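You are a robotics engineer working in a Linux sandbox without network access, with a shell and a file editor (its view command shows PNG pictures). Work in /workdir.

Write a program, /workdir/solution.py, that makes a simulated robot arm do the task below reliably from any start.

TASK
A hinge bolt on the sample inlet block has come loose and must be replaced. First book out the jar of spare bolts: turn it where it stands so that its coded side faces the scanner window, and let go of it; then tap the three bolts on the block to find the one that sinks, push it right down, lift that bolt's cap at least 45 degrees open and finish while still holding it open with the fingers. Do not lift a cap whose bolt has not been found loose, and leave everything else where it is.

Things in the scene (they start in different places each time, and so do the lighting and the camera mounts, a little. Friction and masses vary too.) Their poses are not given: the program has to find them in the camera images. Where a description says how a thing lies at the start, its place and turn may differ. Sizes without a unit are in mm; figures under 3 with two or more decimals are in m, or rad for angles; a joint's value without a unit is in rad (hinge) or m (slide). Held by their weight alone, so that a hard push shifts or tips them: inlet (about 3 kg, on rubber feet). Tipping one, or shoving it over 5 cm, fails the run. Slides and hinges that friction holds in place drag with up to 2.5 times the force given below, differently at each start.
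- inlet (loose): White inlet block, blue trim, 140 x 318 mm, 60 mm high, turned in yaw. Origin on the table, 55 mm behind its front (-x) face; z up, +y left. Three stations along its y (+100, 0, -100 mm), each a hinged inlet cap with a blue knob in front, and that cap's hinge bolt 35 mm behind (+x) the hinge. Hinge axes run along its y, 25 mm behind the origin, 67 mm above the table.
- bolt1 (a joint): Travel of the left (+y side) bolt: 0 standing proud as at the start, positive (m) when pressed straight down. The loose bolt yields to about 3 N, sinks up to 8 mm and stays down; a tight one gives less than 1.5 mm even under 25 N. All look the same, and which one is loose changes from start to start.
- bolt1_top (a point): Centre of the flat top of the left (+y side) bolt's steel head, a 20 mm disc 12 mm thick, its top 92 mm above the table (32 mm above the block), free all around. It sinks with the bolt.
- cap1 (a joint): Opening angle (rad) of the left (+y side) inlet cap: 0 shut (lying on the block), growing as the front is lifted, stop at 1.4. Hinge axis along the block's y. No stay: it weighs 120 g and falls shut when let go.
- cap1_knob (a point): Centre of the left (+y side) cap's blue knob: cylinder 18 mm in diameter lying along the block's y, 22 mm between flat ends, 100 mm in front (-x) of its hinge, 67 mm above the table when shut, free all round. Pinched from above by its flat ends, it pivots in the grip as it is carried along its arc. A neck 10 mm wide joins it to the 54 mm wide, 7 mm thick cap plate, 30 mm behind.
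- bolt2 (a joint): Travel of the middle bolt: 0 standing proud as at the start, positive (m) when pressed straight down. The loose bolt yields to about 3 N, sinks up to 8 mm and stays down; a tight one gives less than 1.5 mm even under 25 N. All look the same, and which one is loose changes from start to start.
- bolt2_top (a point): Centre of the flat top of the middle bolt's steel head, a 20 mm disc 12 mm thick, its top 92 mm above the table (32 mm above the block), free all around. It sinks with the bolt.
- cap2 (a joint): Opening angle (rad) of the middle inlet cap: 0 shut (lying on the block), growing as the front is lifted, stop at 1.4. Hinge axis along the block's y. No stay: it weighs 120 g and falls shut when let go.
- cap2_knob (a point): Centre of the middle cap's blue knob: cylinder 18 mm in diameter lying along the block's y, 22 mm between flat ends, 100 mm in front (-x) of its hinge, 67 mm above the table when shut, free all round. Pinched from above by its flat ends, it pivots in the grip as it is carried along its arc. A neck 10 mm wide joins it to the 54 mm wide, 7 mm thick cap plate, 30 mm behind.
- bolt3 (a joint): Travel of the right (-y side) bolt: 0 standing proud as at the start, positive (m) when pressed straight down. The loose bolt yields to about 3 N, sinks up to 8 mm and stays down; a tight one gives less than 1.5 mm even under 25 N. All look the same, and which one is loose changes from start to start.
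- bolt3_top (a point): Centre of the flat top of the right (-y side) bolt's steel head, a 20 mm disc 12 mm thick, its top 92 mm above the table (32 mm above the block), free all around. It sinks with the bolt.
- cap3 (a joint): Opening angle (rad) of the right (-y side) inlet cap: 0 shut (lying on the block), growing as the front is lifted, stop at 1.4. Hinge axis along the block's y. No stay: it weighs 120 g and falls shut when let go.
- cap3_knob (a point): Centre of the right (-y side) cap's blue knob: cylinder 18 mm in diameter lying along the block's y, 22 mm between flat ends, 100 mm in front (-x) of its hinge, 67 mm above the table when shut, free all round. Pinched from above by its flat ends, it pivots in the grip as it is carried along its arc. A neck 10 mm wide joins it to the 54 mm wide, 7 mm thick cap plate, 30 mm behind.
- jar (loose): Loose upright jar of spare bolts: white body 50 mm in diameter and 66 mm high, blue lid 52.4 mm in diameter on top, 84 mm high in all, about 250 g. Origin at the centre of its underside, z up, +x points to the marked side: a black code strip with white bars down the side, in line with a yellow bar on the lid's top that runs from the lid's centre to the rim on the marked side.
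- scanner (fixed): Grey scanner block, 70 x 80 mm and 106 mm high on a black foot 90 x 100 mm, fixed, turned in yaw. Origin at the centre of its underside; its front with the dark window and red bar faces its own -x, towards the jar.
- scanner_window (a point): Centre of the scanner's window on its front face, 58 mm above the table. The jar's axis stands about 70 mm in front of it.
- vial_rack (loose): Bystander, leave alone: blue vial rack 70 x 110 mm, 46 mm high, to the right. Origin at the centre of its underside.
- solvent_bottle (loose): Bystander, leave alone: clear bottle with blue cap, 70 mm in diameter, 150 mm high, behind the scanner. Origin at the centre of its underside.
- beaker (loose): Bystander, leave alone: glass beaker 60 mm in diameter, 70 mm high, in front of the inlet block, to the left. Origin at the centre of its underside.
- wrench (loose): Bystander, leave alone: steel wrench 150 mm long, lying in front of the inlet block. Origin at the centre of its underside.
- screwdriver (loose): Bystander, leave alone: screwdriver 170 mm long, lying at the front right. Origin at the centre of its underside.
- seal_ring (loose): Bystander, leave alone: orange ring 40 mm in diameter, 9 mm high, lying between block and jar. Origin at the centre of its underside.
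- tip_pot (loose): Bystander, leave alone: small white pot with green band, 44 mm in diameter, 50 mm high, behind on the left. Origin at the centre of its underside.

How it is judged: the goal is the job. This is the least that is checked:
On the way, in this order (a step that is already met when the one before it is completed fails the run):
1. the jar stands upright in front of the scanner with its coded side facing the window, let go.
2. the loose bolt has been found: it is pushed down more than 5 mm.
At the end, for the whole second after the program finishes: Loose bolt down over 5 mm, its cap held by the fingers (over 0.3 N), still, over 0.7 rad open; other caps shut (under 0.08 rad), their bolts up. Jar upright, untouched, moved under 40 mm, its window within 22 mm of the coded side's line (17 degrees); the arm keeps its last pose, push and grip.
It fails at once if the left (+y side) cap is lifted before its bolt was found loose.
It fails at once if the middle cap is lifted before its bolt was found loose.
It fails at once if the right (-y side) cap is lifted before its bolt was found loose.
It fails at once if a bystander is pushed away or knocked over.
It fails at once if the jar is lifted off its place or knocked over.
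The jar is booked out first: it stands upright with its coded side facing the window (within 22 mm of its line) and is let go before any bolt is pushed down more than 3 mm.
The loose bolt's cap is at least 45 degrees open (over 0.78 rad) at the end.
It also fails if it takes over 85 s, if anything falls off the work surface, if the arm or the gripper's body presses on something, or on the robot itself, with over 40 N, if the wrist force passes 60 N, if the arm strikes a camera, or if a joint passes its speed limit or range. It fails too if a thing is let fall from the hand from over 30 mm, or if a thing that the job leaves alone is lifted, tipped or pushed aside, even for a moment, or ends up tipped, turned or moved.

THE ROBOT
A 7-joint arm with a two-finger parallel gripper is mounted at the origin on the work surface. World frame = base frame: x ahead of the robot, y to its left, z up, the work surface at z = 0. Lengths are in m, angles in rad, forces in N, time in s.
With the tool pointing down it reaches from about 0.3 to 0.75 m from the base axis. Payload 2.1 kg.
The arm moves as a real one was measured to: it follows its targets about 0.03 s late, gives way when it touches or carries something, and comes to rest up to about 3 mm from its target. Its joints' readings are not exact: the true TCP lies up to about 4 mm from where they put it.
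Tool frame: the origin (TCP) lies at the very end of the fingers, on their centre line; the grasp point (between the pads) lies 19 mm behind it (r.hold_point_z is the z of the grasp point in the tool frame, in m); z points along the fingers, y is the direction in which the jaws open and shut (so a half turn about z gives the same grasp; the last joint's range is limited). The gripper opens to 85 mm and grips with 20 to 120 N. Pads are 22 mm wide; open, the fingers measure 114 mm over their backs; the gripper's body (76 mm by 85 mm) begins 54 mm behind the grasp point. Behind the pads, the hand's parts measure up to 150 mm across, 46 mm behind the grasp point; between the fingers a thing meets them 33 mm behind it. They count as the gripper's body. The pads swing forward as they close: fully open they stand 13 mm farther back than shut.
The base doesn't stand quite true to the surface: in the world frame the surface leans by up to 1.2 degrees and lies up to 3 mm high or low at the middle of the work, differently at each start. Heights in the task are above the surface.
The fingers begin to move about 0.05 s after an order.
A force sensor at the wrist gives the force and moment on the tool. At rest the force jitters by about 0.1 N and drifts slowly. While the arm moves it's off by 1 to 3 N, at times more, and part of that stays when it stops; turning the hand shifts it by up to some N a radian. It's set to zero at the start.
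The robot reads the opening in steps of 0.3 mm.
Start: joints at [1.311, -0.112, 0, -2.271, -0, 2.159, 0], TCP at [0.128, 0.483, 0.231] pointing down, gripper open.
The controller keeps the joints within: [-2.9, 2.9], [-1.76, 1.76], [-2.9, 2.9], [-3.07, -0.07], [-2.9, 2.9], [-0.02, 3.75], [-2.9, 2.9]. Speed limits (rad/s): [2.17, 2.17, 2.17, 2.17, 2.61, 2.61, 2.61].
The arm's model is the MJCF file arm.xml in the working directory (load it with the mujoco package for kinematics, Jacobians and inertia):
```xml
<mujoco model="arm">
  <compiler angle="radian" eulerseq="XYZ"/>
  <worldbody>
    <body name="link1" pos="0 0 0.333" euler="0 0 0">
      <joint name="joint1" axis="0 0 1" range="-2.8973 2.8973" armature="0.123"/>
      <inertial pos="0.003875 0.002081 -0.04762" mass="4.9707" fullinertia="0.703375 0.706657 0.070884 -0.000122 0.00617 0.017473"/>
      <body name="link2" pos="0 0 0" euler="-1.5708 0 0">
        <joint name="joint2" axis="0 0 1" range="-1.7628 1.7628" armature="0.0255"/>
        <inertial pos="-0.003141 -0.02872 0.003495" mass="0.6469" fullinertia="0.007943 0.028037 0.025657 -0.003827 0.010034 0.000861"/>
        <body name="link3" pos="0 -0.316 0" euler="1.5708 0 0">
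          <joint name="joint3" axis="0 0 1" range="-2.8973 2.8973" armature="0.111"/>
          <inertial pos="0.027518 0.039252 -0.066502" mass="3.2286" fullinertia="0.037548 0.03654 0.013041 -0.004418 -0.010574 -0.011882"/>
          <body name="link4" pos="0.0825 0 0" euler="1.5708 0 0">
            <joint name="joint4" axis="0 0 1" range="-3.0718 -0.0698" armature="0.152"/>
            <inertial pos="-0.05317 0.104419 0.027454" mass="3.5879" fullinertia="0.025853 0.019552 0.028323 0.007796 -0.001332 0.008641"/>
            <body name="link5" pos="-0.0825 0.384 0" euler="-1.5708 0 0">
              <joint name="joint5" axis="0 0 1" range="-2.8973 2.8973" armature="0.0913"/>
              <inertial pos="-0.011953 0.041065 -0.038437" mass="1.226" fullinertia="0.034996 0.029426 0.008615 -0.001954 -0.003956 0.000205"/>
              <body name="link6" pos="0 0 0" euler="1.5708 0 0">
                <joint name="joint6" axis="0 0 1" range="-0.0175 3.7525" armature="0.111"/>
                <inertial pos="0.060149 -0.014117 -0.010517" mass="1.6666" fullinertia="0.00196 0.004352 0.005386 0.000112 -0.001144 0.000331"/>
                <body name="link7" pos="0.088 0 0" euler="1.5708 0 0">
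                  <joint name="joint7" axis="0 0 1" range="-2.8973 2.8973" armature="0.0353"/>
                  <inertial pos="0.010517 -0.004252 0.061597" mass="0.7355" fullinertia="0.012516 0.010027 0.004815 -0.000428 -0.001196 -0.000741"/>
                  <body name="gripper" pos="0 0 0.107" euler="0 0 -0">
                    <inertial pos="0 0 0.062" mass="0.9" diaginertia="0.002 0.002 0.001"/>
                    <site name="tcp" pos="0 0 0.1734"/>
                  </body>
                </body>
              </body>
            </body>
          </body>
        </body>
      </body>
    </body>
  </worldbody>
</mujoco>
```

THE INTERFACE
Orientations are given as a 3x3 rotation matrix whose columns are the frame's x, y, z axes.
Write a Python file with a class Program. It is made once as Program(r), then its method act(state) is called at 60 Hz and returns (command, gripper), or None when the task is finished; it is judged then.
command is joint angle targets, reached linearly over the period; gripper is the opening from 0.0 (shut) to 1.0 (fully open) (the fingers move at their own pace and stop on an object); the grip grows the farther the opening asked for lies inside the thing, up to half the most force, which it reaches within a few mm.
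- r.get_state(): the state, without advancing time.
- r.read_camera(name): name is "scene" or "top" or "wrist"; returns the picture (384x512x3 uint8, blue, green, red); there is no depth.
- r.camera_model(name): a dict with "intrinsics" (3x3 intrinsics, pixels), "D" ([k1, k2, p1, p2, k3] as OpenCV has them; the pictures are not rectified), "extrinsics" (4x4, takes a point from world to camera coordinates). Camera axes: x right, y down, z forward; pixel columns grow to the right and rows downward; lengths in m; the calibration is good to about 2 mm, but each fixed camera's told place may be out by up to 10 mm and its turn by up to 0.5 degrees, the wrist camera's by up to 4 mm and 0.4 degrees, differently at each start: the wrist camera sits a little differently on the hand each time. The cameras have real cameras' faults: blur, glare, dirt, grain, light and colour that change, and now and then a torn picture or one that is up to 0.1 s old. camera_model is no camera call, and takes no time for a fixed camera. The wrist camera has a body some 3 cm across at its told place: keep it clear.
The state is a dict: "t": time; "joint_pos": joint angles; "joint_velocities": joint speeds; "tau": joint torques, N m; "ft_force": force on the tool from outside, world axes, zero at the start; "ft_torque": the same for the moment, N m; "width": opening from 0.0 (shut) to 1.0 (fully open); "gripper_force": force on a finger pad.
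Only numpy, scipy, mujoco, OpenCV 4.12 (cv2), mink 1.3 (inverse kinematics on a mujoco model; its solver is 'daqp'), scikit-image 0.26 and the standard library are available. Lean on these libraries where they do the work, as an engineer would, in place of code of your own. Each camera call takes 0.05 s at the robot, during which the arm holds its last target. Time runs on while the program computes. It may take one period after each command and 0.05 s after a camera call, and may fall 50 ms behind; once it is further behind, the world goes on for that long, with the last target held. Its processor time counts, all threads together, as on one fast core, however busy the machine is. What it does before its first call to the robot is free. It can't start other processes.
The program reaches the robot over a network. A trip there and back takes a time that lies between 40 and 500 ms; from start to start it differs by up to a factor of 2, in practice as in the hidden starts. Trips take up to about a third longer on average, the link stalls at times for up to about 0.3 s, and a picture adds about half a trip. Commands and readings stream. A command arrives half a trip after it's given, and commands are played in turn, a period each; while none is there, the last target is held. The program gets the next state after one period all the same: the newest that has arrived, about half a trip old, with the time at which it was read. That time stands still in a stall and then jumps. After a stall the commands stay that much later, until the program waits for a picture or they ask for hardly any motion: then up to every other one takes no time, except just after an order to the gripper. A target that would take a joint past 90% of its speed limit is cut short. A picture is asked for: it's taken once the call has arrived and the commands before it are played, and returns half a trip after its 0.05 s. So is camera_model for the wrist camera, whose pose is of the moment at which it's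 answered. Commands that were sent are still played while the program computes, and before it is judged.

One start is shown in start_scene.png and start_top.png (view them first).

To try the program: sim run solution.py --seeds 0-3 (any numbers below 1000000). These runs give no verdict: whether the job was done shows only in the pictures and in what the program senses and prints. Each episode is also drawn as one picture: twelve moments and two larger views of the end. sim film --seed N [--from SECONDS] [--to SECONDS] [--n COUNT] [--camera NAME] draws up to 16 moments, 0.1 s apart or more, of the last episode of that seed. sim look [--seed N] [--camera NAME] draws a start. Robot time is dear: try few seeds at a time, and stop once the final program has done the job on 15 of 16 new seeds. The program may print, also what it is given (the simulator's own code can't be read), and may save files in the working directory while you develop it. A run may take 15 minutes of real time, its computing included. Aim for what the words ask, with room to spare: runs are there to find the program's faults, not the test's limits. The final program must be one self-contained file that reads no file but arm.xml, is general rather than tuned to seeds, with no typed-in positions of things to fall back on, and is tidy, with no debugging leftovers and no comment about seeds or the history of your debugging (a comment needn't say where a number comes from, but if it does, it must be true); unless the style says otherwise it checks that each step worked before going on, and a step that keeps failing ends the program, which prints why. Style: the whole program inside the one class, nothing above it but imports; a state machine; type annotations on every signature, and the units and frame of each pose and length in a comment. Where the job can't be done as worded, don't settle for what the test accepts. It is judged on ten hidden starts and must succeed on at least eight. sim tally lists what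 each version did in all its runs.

View /workdir/start_scene.png

View /workdir/start_top.png

```bash
cd /workdir; ls -la; sim --help; sim run --help; sim look --help; sim film --help; nproc; python -V
```

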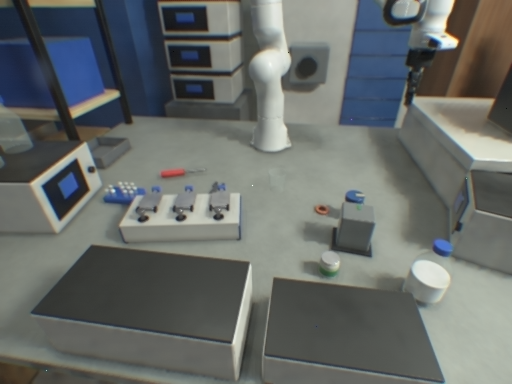

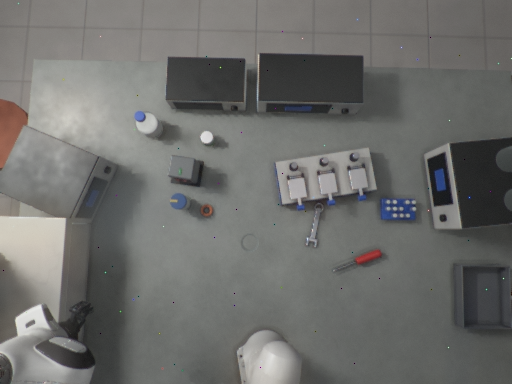

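```text
total 444
drwxr-xr-x  3 agent agent   4096 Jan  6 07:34 .
drwxr-xr-x 23 root  root    4096 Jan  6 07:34 ..
-rw-r--r--  1 agent agent   2533 Jan  1  1970 arm.xml
drwxr-xr-x  2 agent agent   4096 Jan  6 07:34 pics
-rw-r--r--  1 agent agent 210203 Jan  1  1970 start_scene.png
-rw-r--r--  1 agent agent 223258 Jan  1  1970 start_top.png
usage: sim [-h] {run,look,film,tally} ...

positional arguments:
  {run,look,film,tally}

options:
  -h, --help            show this help message and exit
usage: sim run [-h] [--seeds SEEDS] [--film] program

positional arguments:
  program

options:
  -h, --help     show this help message and exit
  --seeds SEEDS
  --film
usage: sim look [-h] [--seed SEED] [--camera CAMERA]

options:
  -h, --help       show this help message and exit
  --seed SEED
  --camera CAMERA
usage: sim film [-h] [--seed SEED] [--from START] [--to STOP] [--n N]
                [--camera CAMERA]

options:
  -h, --help       show this help message and exit
  --seed SEED
  --from START
  --to STOP
  --n N
  --camera CAMERA
4
Python 3.13.15
```

```bash
cd /workdir; for s in 1 2 3; do sim look --seed $s --camera top; done; sim look --seed 1 --camera wrist; sim look --seed 1; ls pics; sim tally
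```

```text
picture: /workdir/pics/look_1.png
picture: /workdir/pics/look_2.png
picture: /workdir/pics/look_3.png
picture: /workdir/pics/look_4.png
picture: /workdir/pics/look_5.png
look_1.png
look_2.png
look_3.png
look_4.png
look_5.png
no runs yet
```

```bash
cd /workdir; python -c "
import cv2,numpy as np
I=[cv2.imread(f'pics/look_{i}.png') for i in range(1,6)]
print([i.shape for i in I])
cv2.imwrite('m.png',np.vstack([np.hstack(I[:2]),np.hstack(I[2:4])]))"
```

View /workdir/m.png

```text
[(384, 512, 3), (384, 512, 3), (384, 512, 3), (384, 512, 3), (384, 512, 3)]
```

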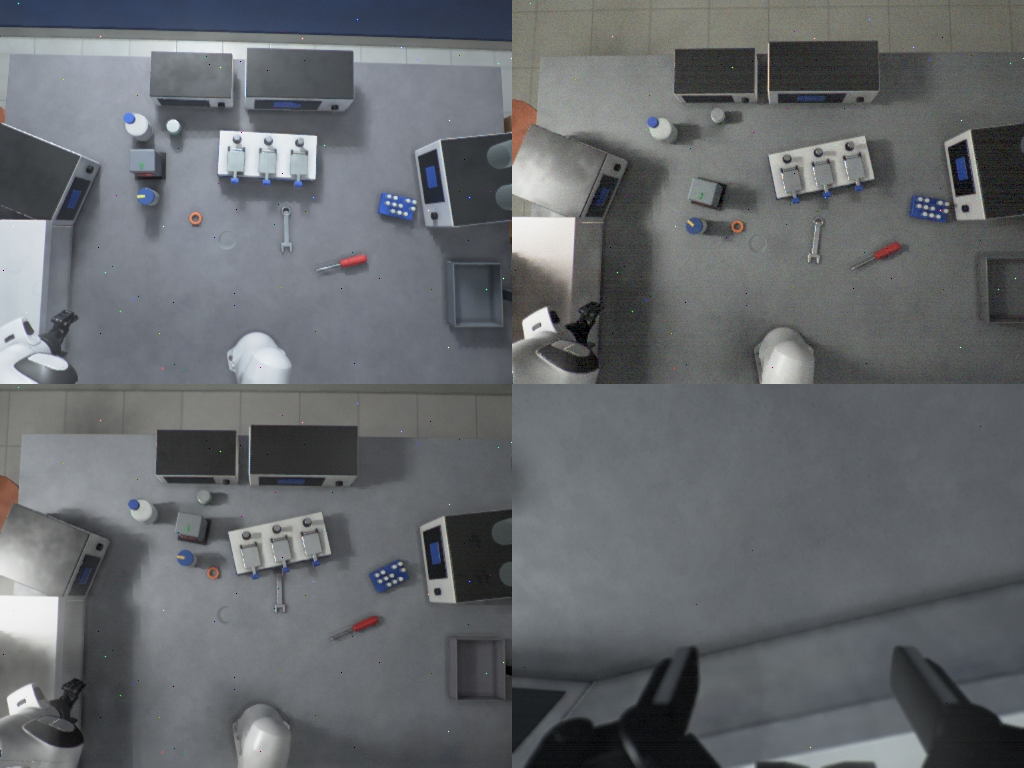

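```bash
cd /workdir; mkdir -p dev; cat > dev/p0.py <<'E'
import numpy as np, mujoco, pickle, time
class Program:
    def __init__(s,r):
        np.set_printoptions(precision=4,suppress=True)
        s.r=r; m=mujoco.MjModel.from_xml_path('arm.xml'); d=mujoco.MjData(m)
        st=r.get_state(); print(st, r.hold_point_z, [a for a in dir(r) if a[0]!='_'])
        d.qpos[:]=st['joint_pos']; mujoco.mj_kinematics(m,d)
        T=np.eye(4); T[:3,:3]=d.site_xmat[0].reshape(3,3); T[:3,3]=d.site_xpos[0]; print(T)
        for n in ['top','scene','wrist']:
            c=r.camera_model(n); print(n,c, np.linalg.inv(c['extrinsics']), r.get_state()['t'])
        print(np.linalg.inv(T)@np.linalg.inv(c['extrinsics']))
        r.read_camera('top'); print(r.get_state()['t'])
        s.q=st['joint_pos']; s.n=0
    def act(s,st):
        s.n+=1; print(round(st['t'],3),end=' ')
        return None if s.n>30 else (s.q,1.0)
E
sim run dev/p0.py --seeds 1
```

```text
seed 1: ran (2.18 s)
  peaks (forces smoothed over 0.04 s; joint_speed as a share of its limit): {'wrist_N': 0.12, 'joint_speed': 0.0}
  printed:
    {'t': 0.0, 'joint_pos': array([ 1.311 , -0.1126,  0.    , -2.2731, -0.    ,  2.1587, -0.    ]), 'joint_velocities': array([-0.0004, -0.0003,  0.0007, -0.0009, -0.0002,  0.0003,  0.0004]), 'tau': array([ -0.4858, -26.4494,  -0.5018,  23.4739,   0.634 ,   2.8241,
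            -0.0162]), 'ft_force': array([0., 0., 0.]), 'ft_torque': array([ 0.0023, -0.0052,  0.0015]), 'gripper_force': 0.0, 'width': 1.001463700234192} -0.0187 ['IKError', 'camera_model', 'get_state', 'hold_point_z', 'read_camera']
    [[ 0.2569  0.9664 -0.0004  0.1282]
     [ 0.9664 -0.2569 -0.0018  0.4822]
     [-0.0018  0.     -1.      0.2307]
     [ 0.      0.      0.      1.    ]]
    top {'intrinsics': array([[368.848 ,   0.    , 257.58  ],
           [  0.    , 368.7307, 191.2493],
           [  0.    ,   0.    ,   1.    ]]), 'D': array([ 0.0076, -0.0499, -0.0001, -0.0005,  0.0331]), 'extrinsics': array([[ 0.0148, -0.9996,  0.0236,  0.0057],
           [-0.9969, -0.0166, -0.0764,  0.5141],
           [ 0.0767, -0.0224, -0.9968,  1.1788],
           [ 0.    ,  0.    ,  0.    ,  1.    ]])} [[ 0.0148 -0.9969  0.0767  0.422 ]
     [-0.9996 -0.0166 -0.0224  0.0406]
     [ 0.0236 -0.0764 -0.9968  1.2142]
     [ 0.      0.      0.      1.    ]] 0.0
    scene {'intrinsics': array([[278.9333,   0.    , 255.7667],
           [  0.    , 278.9333, 191.7667],
           [  0.    ,   0.    ,   1.    ]]), 'D': array([0., 0., 0., 0., 0.]), 'extrinsics': array([[-0.1639,  0.9864, -0.0134,  0.0763],
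           [ 0.5613,  0.0821, -0.8235, -0.2464],
           [-0.8112, -0.1425, -0.5671,  1.2702],
           [ 0.    ,  0.    ,  0.    ,  1.    ]])} [[-0.1639  0.5613 -0.8112  1.1812]
     [ 0.9864  0.0821 -0.1425  0.1259]
     [-0.0134 -0.8235 -0.5671  0.5185]
     [ 0.      0.      0.      1.    ]] 0.0
    wrist {'intrinsics': array([[337.7067,   0.    , 253.1533],
           [  0.    , 337.7067, 191.6067],
           [  0.    ,   0.    ,   1.    ]]), 'D': array([0.043, 0.   , 0.   , 0.   , 0.   ]), 'extrinsics': array([[-0.9666,  0.2563, -0.0002,  0.0153],
           [ 0.2424,  0.9146,  0.3237, -0.5148],
           [ 0.0832,  0.3129, -0.9461,  0.2193],
           [ 0.    ,  0.    ,  0.    ,  1.    ]])} [[-0.9666  0.2424  0.0832  0.1214]
     [ 0.2563  0.9146  0.3129  0.3983]
     [-0.0002  0.3237 -0.9461  0.3741]
     [ 0.      0.      0.      1.    ]] 0.05
    [[-0.0006  0.9455  0.3255 -0.0831]
     [-1.     -0.0006  0.      0.015 ]
     [ 0.0002 -0.3255  0.9455 -0.1433]
     [ 0.      0.      0.      1.    ]]
    0.2583
    0.258 0.283 0.3 0.317 0.333 0.35 0.367 0.383 0.4 0.408 0.433 0.45 0.467 0.483 0.5 0.517 0.533 0.542 0.558 0.583 0.6 0.617 0.633 0.65 0.667 0.683 0.7 0.717 0.733 0.75 0.767 
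seed 1 drawn, picture: /workdir/pics/film_1_1.png
1 run
```

```bash
cd /workdir; for s in 4 5 6 7 8 9 10 11 12; do sim look --seed $s --camera top; done >/dev/null; ls pics; python -c "
import cv2,numpy as np
I=[cv2.imread(f'pics/look_{i}.png')[90:270,110:430] for i in [1,2,3]+list(range(6,15))]
I=[cv2.resize(i,None,fx=1.9,fy=1.9,interpolation=cv2.INTER_CUBIC) for i in I]
cv2.imwrite('m.png',np.vstack([np.hstack(I[k:k+3]) for k in (0,3,6,9)]))"
```

View /workdir/m.png

```text
film_1_1.png
look_1.png
look_10.png
look_11.png
look_12.png
look_13.png
look_14.png
look_2.png
look_3.png
look_4.png
look_5.png
look_6.png
look_7.png
look_8.png
look_9.png
```

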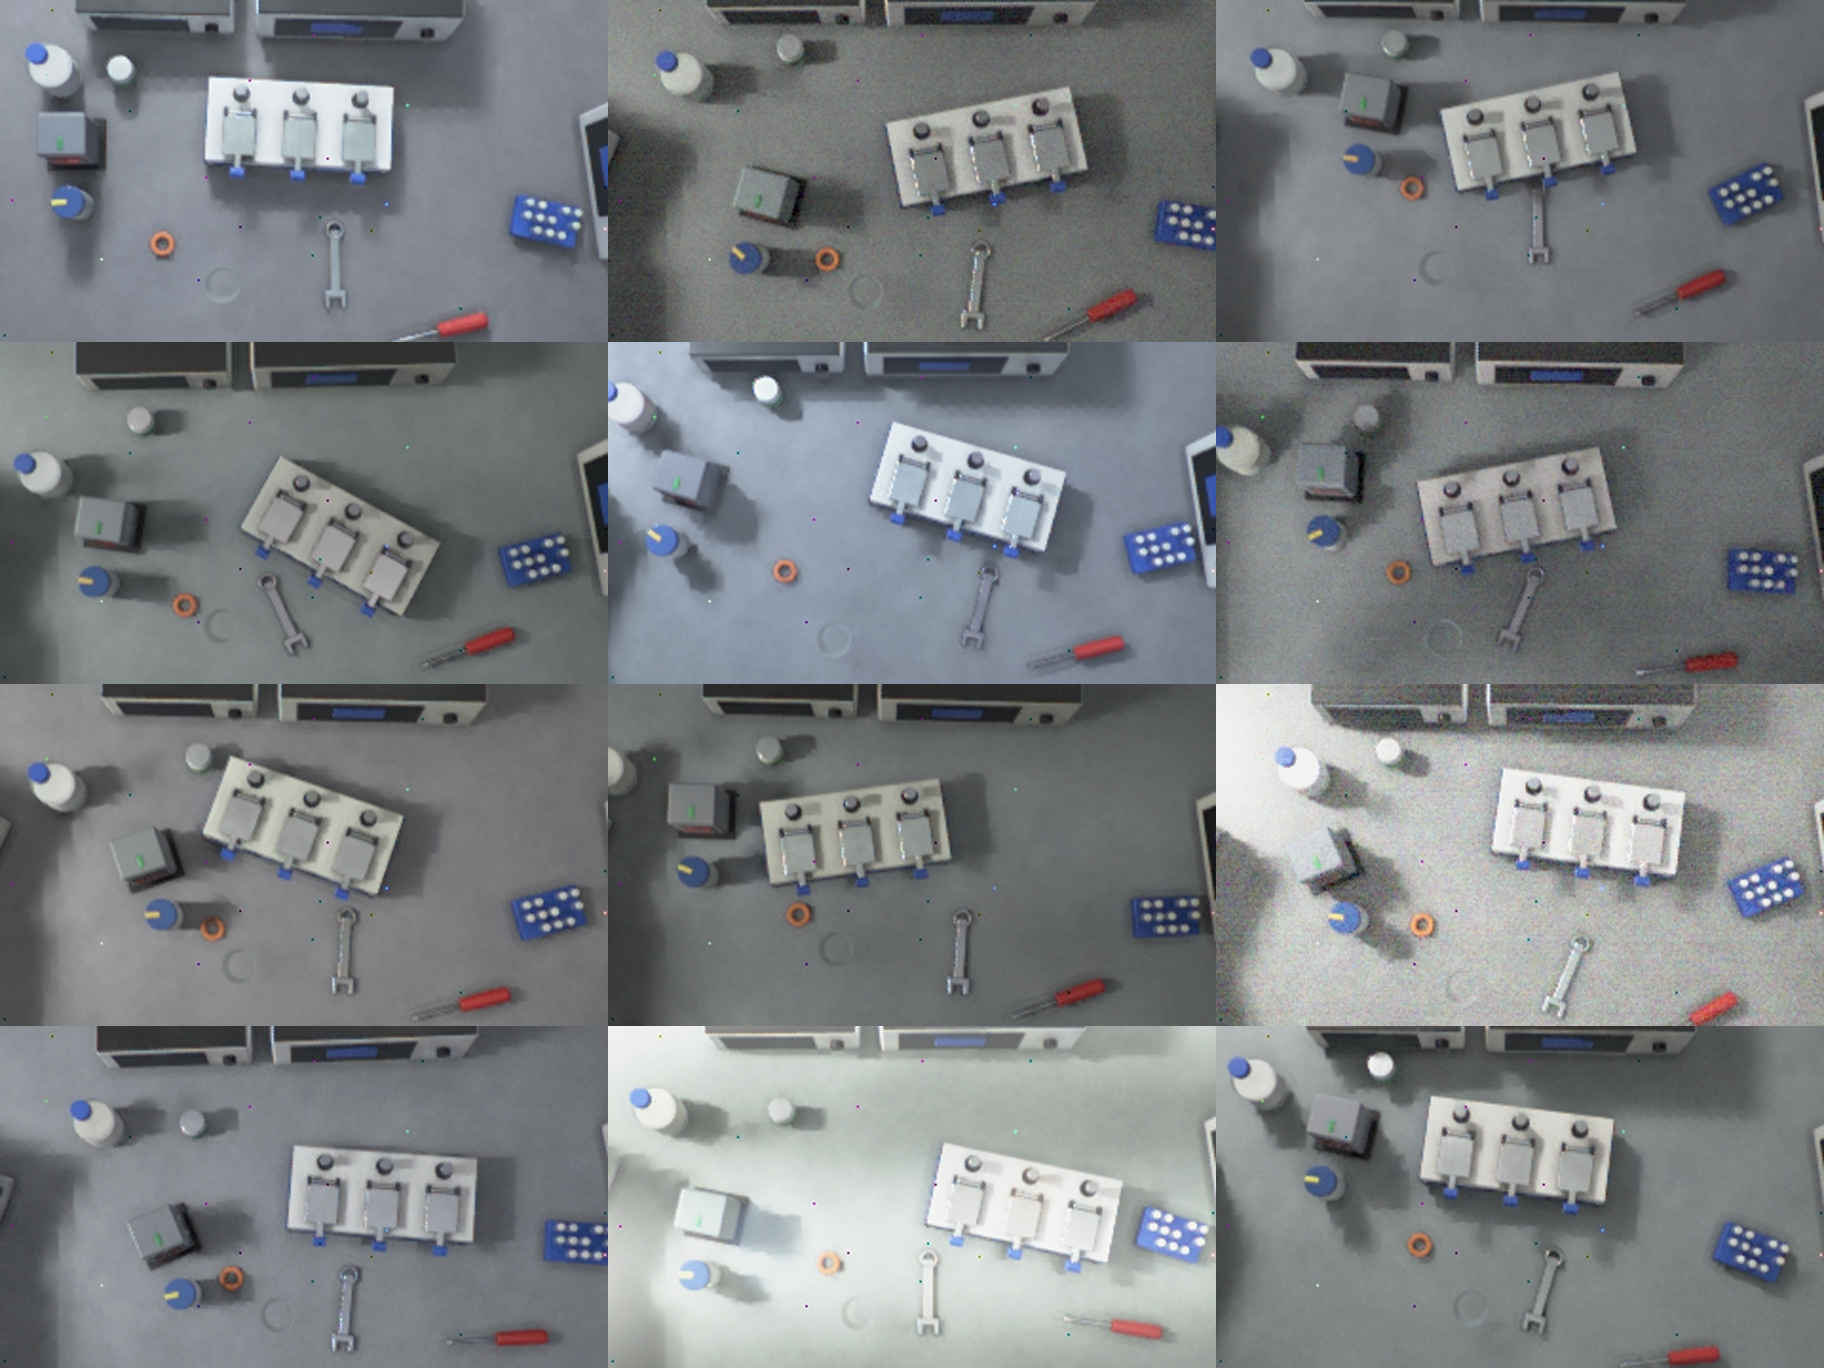

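```bash
cd /workdir; cat > dev/coarse.py <<'E'
import cv2,numpy as np
def blue(img):
    f=cv2.medianBlur(img,3).astype(np.float32)
    b=(f[...,0]-f[...,2])/(f[...,0]+f[...,2]+20)
    u=np.clip(b*200+100,0,255).astype(np.uint8)
    bg=cv2.medianBlur(cv2.resize(u,None,fx=.25,fy=.25,interpolation=cv2.INTER_AREA),31)
    return b-(cv2.resize(bg,u.shape[::-1]).astype(np.float32)-100)/200
if __name__=='__main__':
    I=[cv2.imread(f'pics/look_{i}.png') for i in [1,2,3]+list(range(6,15))]
    O=[]
    for i in I:
        b=blue(i); o=cv2.applyColorMap(np.clip(b*400+100,0,255).astype(np.uint8),cv2.COLORMAP_TURBO)
        O.append(cv2.resize(o[90:270,110:430],None,fx=1.6,fy=1.6))
    cv2.imwrite('m.png',np.vstack([np.hstack(O[k:k+3]) for k in (0,3,6,9)]))
E
python dev/coarse.py; python -c "
import mink,inspect
print(inspect.signature(mink.solve_ik)); print(inspect.signature(mink.FrameTask)); print(inspect.signature(mink.PostureTask))"
```

View /workdir/m.png

```text
(configuration: mink.configuration.Configuration, tasks: Sequence[mink.tasks.task.BaseTask], dt: float, solver: str, damping: float = 1e-12, safety_break: bool = False, limits: Optional[Sequence[mink.limits.limit.Limit]] = None, constraints: Optional[Sequence[mink.tasks.task.Task]] = None, **kwargs) -> numpy.ndarray
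(frame_name: 'str | int', frame_type: 'str', position_cost: 'npt.ArrayLike', orientation_cost: 'npt.ArrayLike', gain: 'float' = 1.0, lm_damping: 'float' = 0.0)
(model: 'mujoco.MjModel', cost: 'npt.ArrayLike', gain: 'float' = 1.0, lm_damping: 'float' = 0.0)
```

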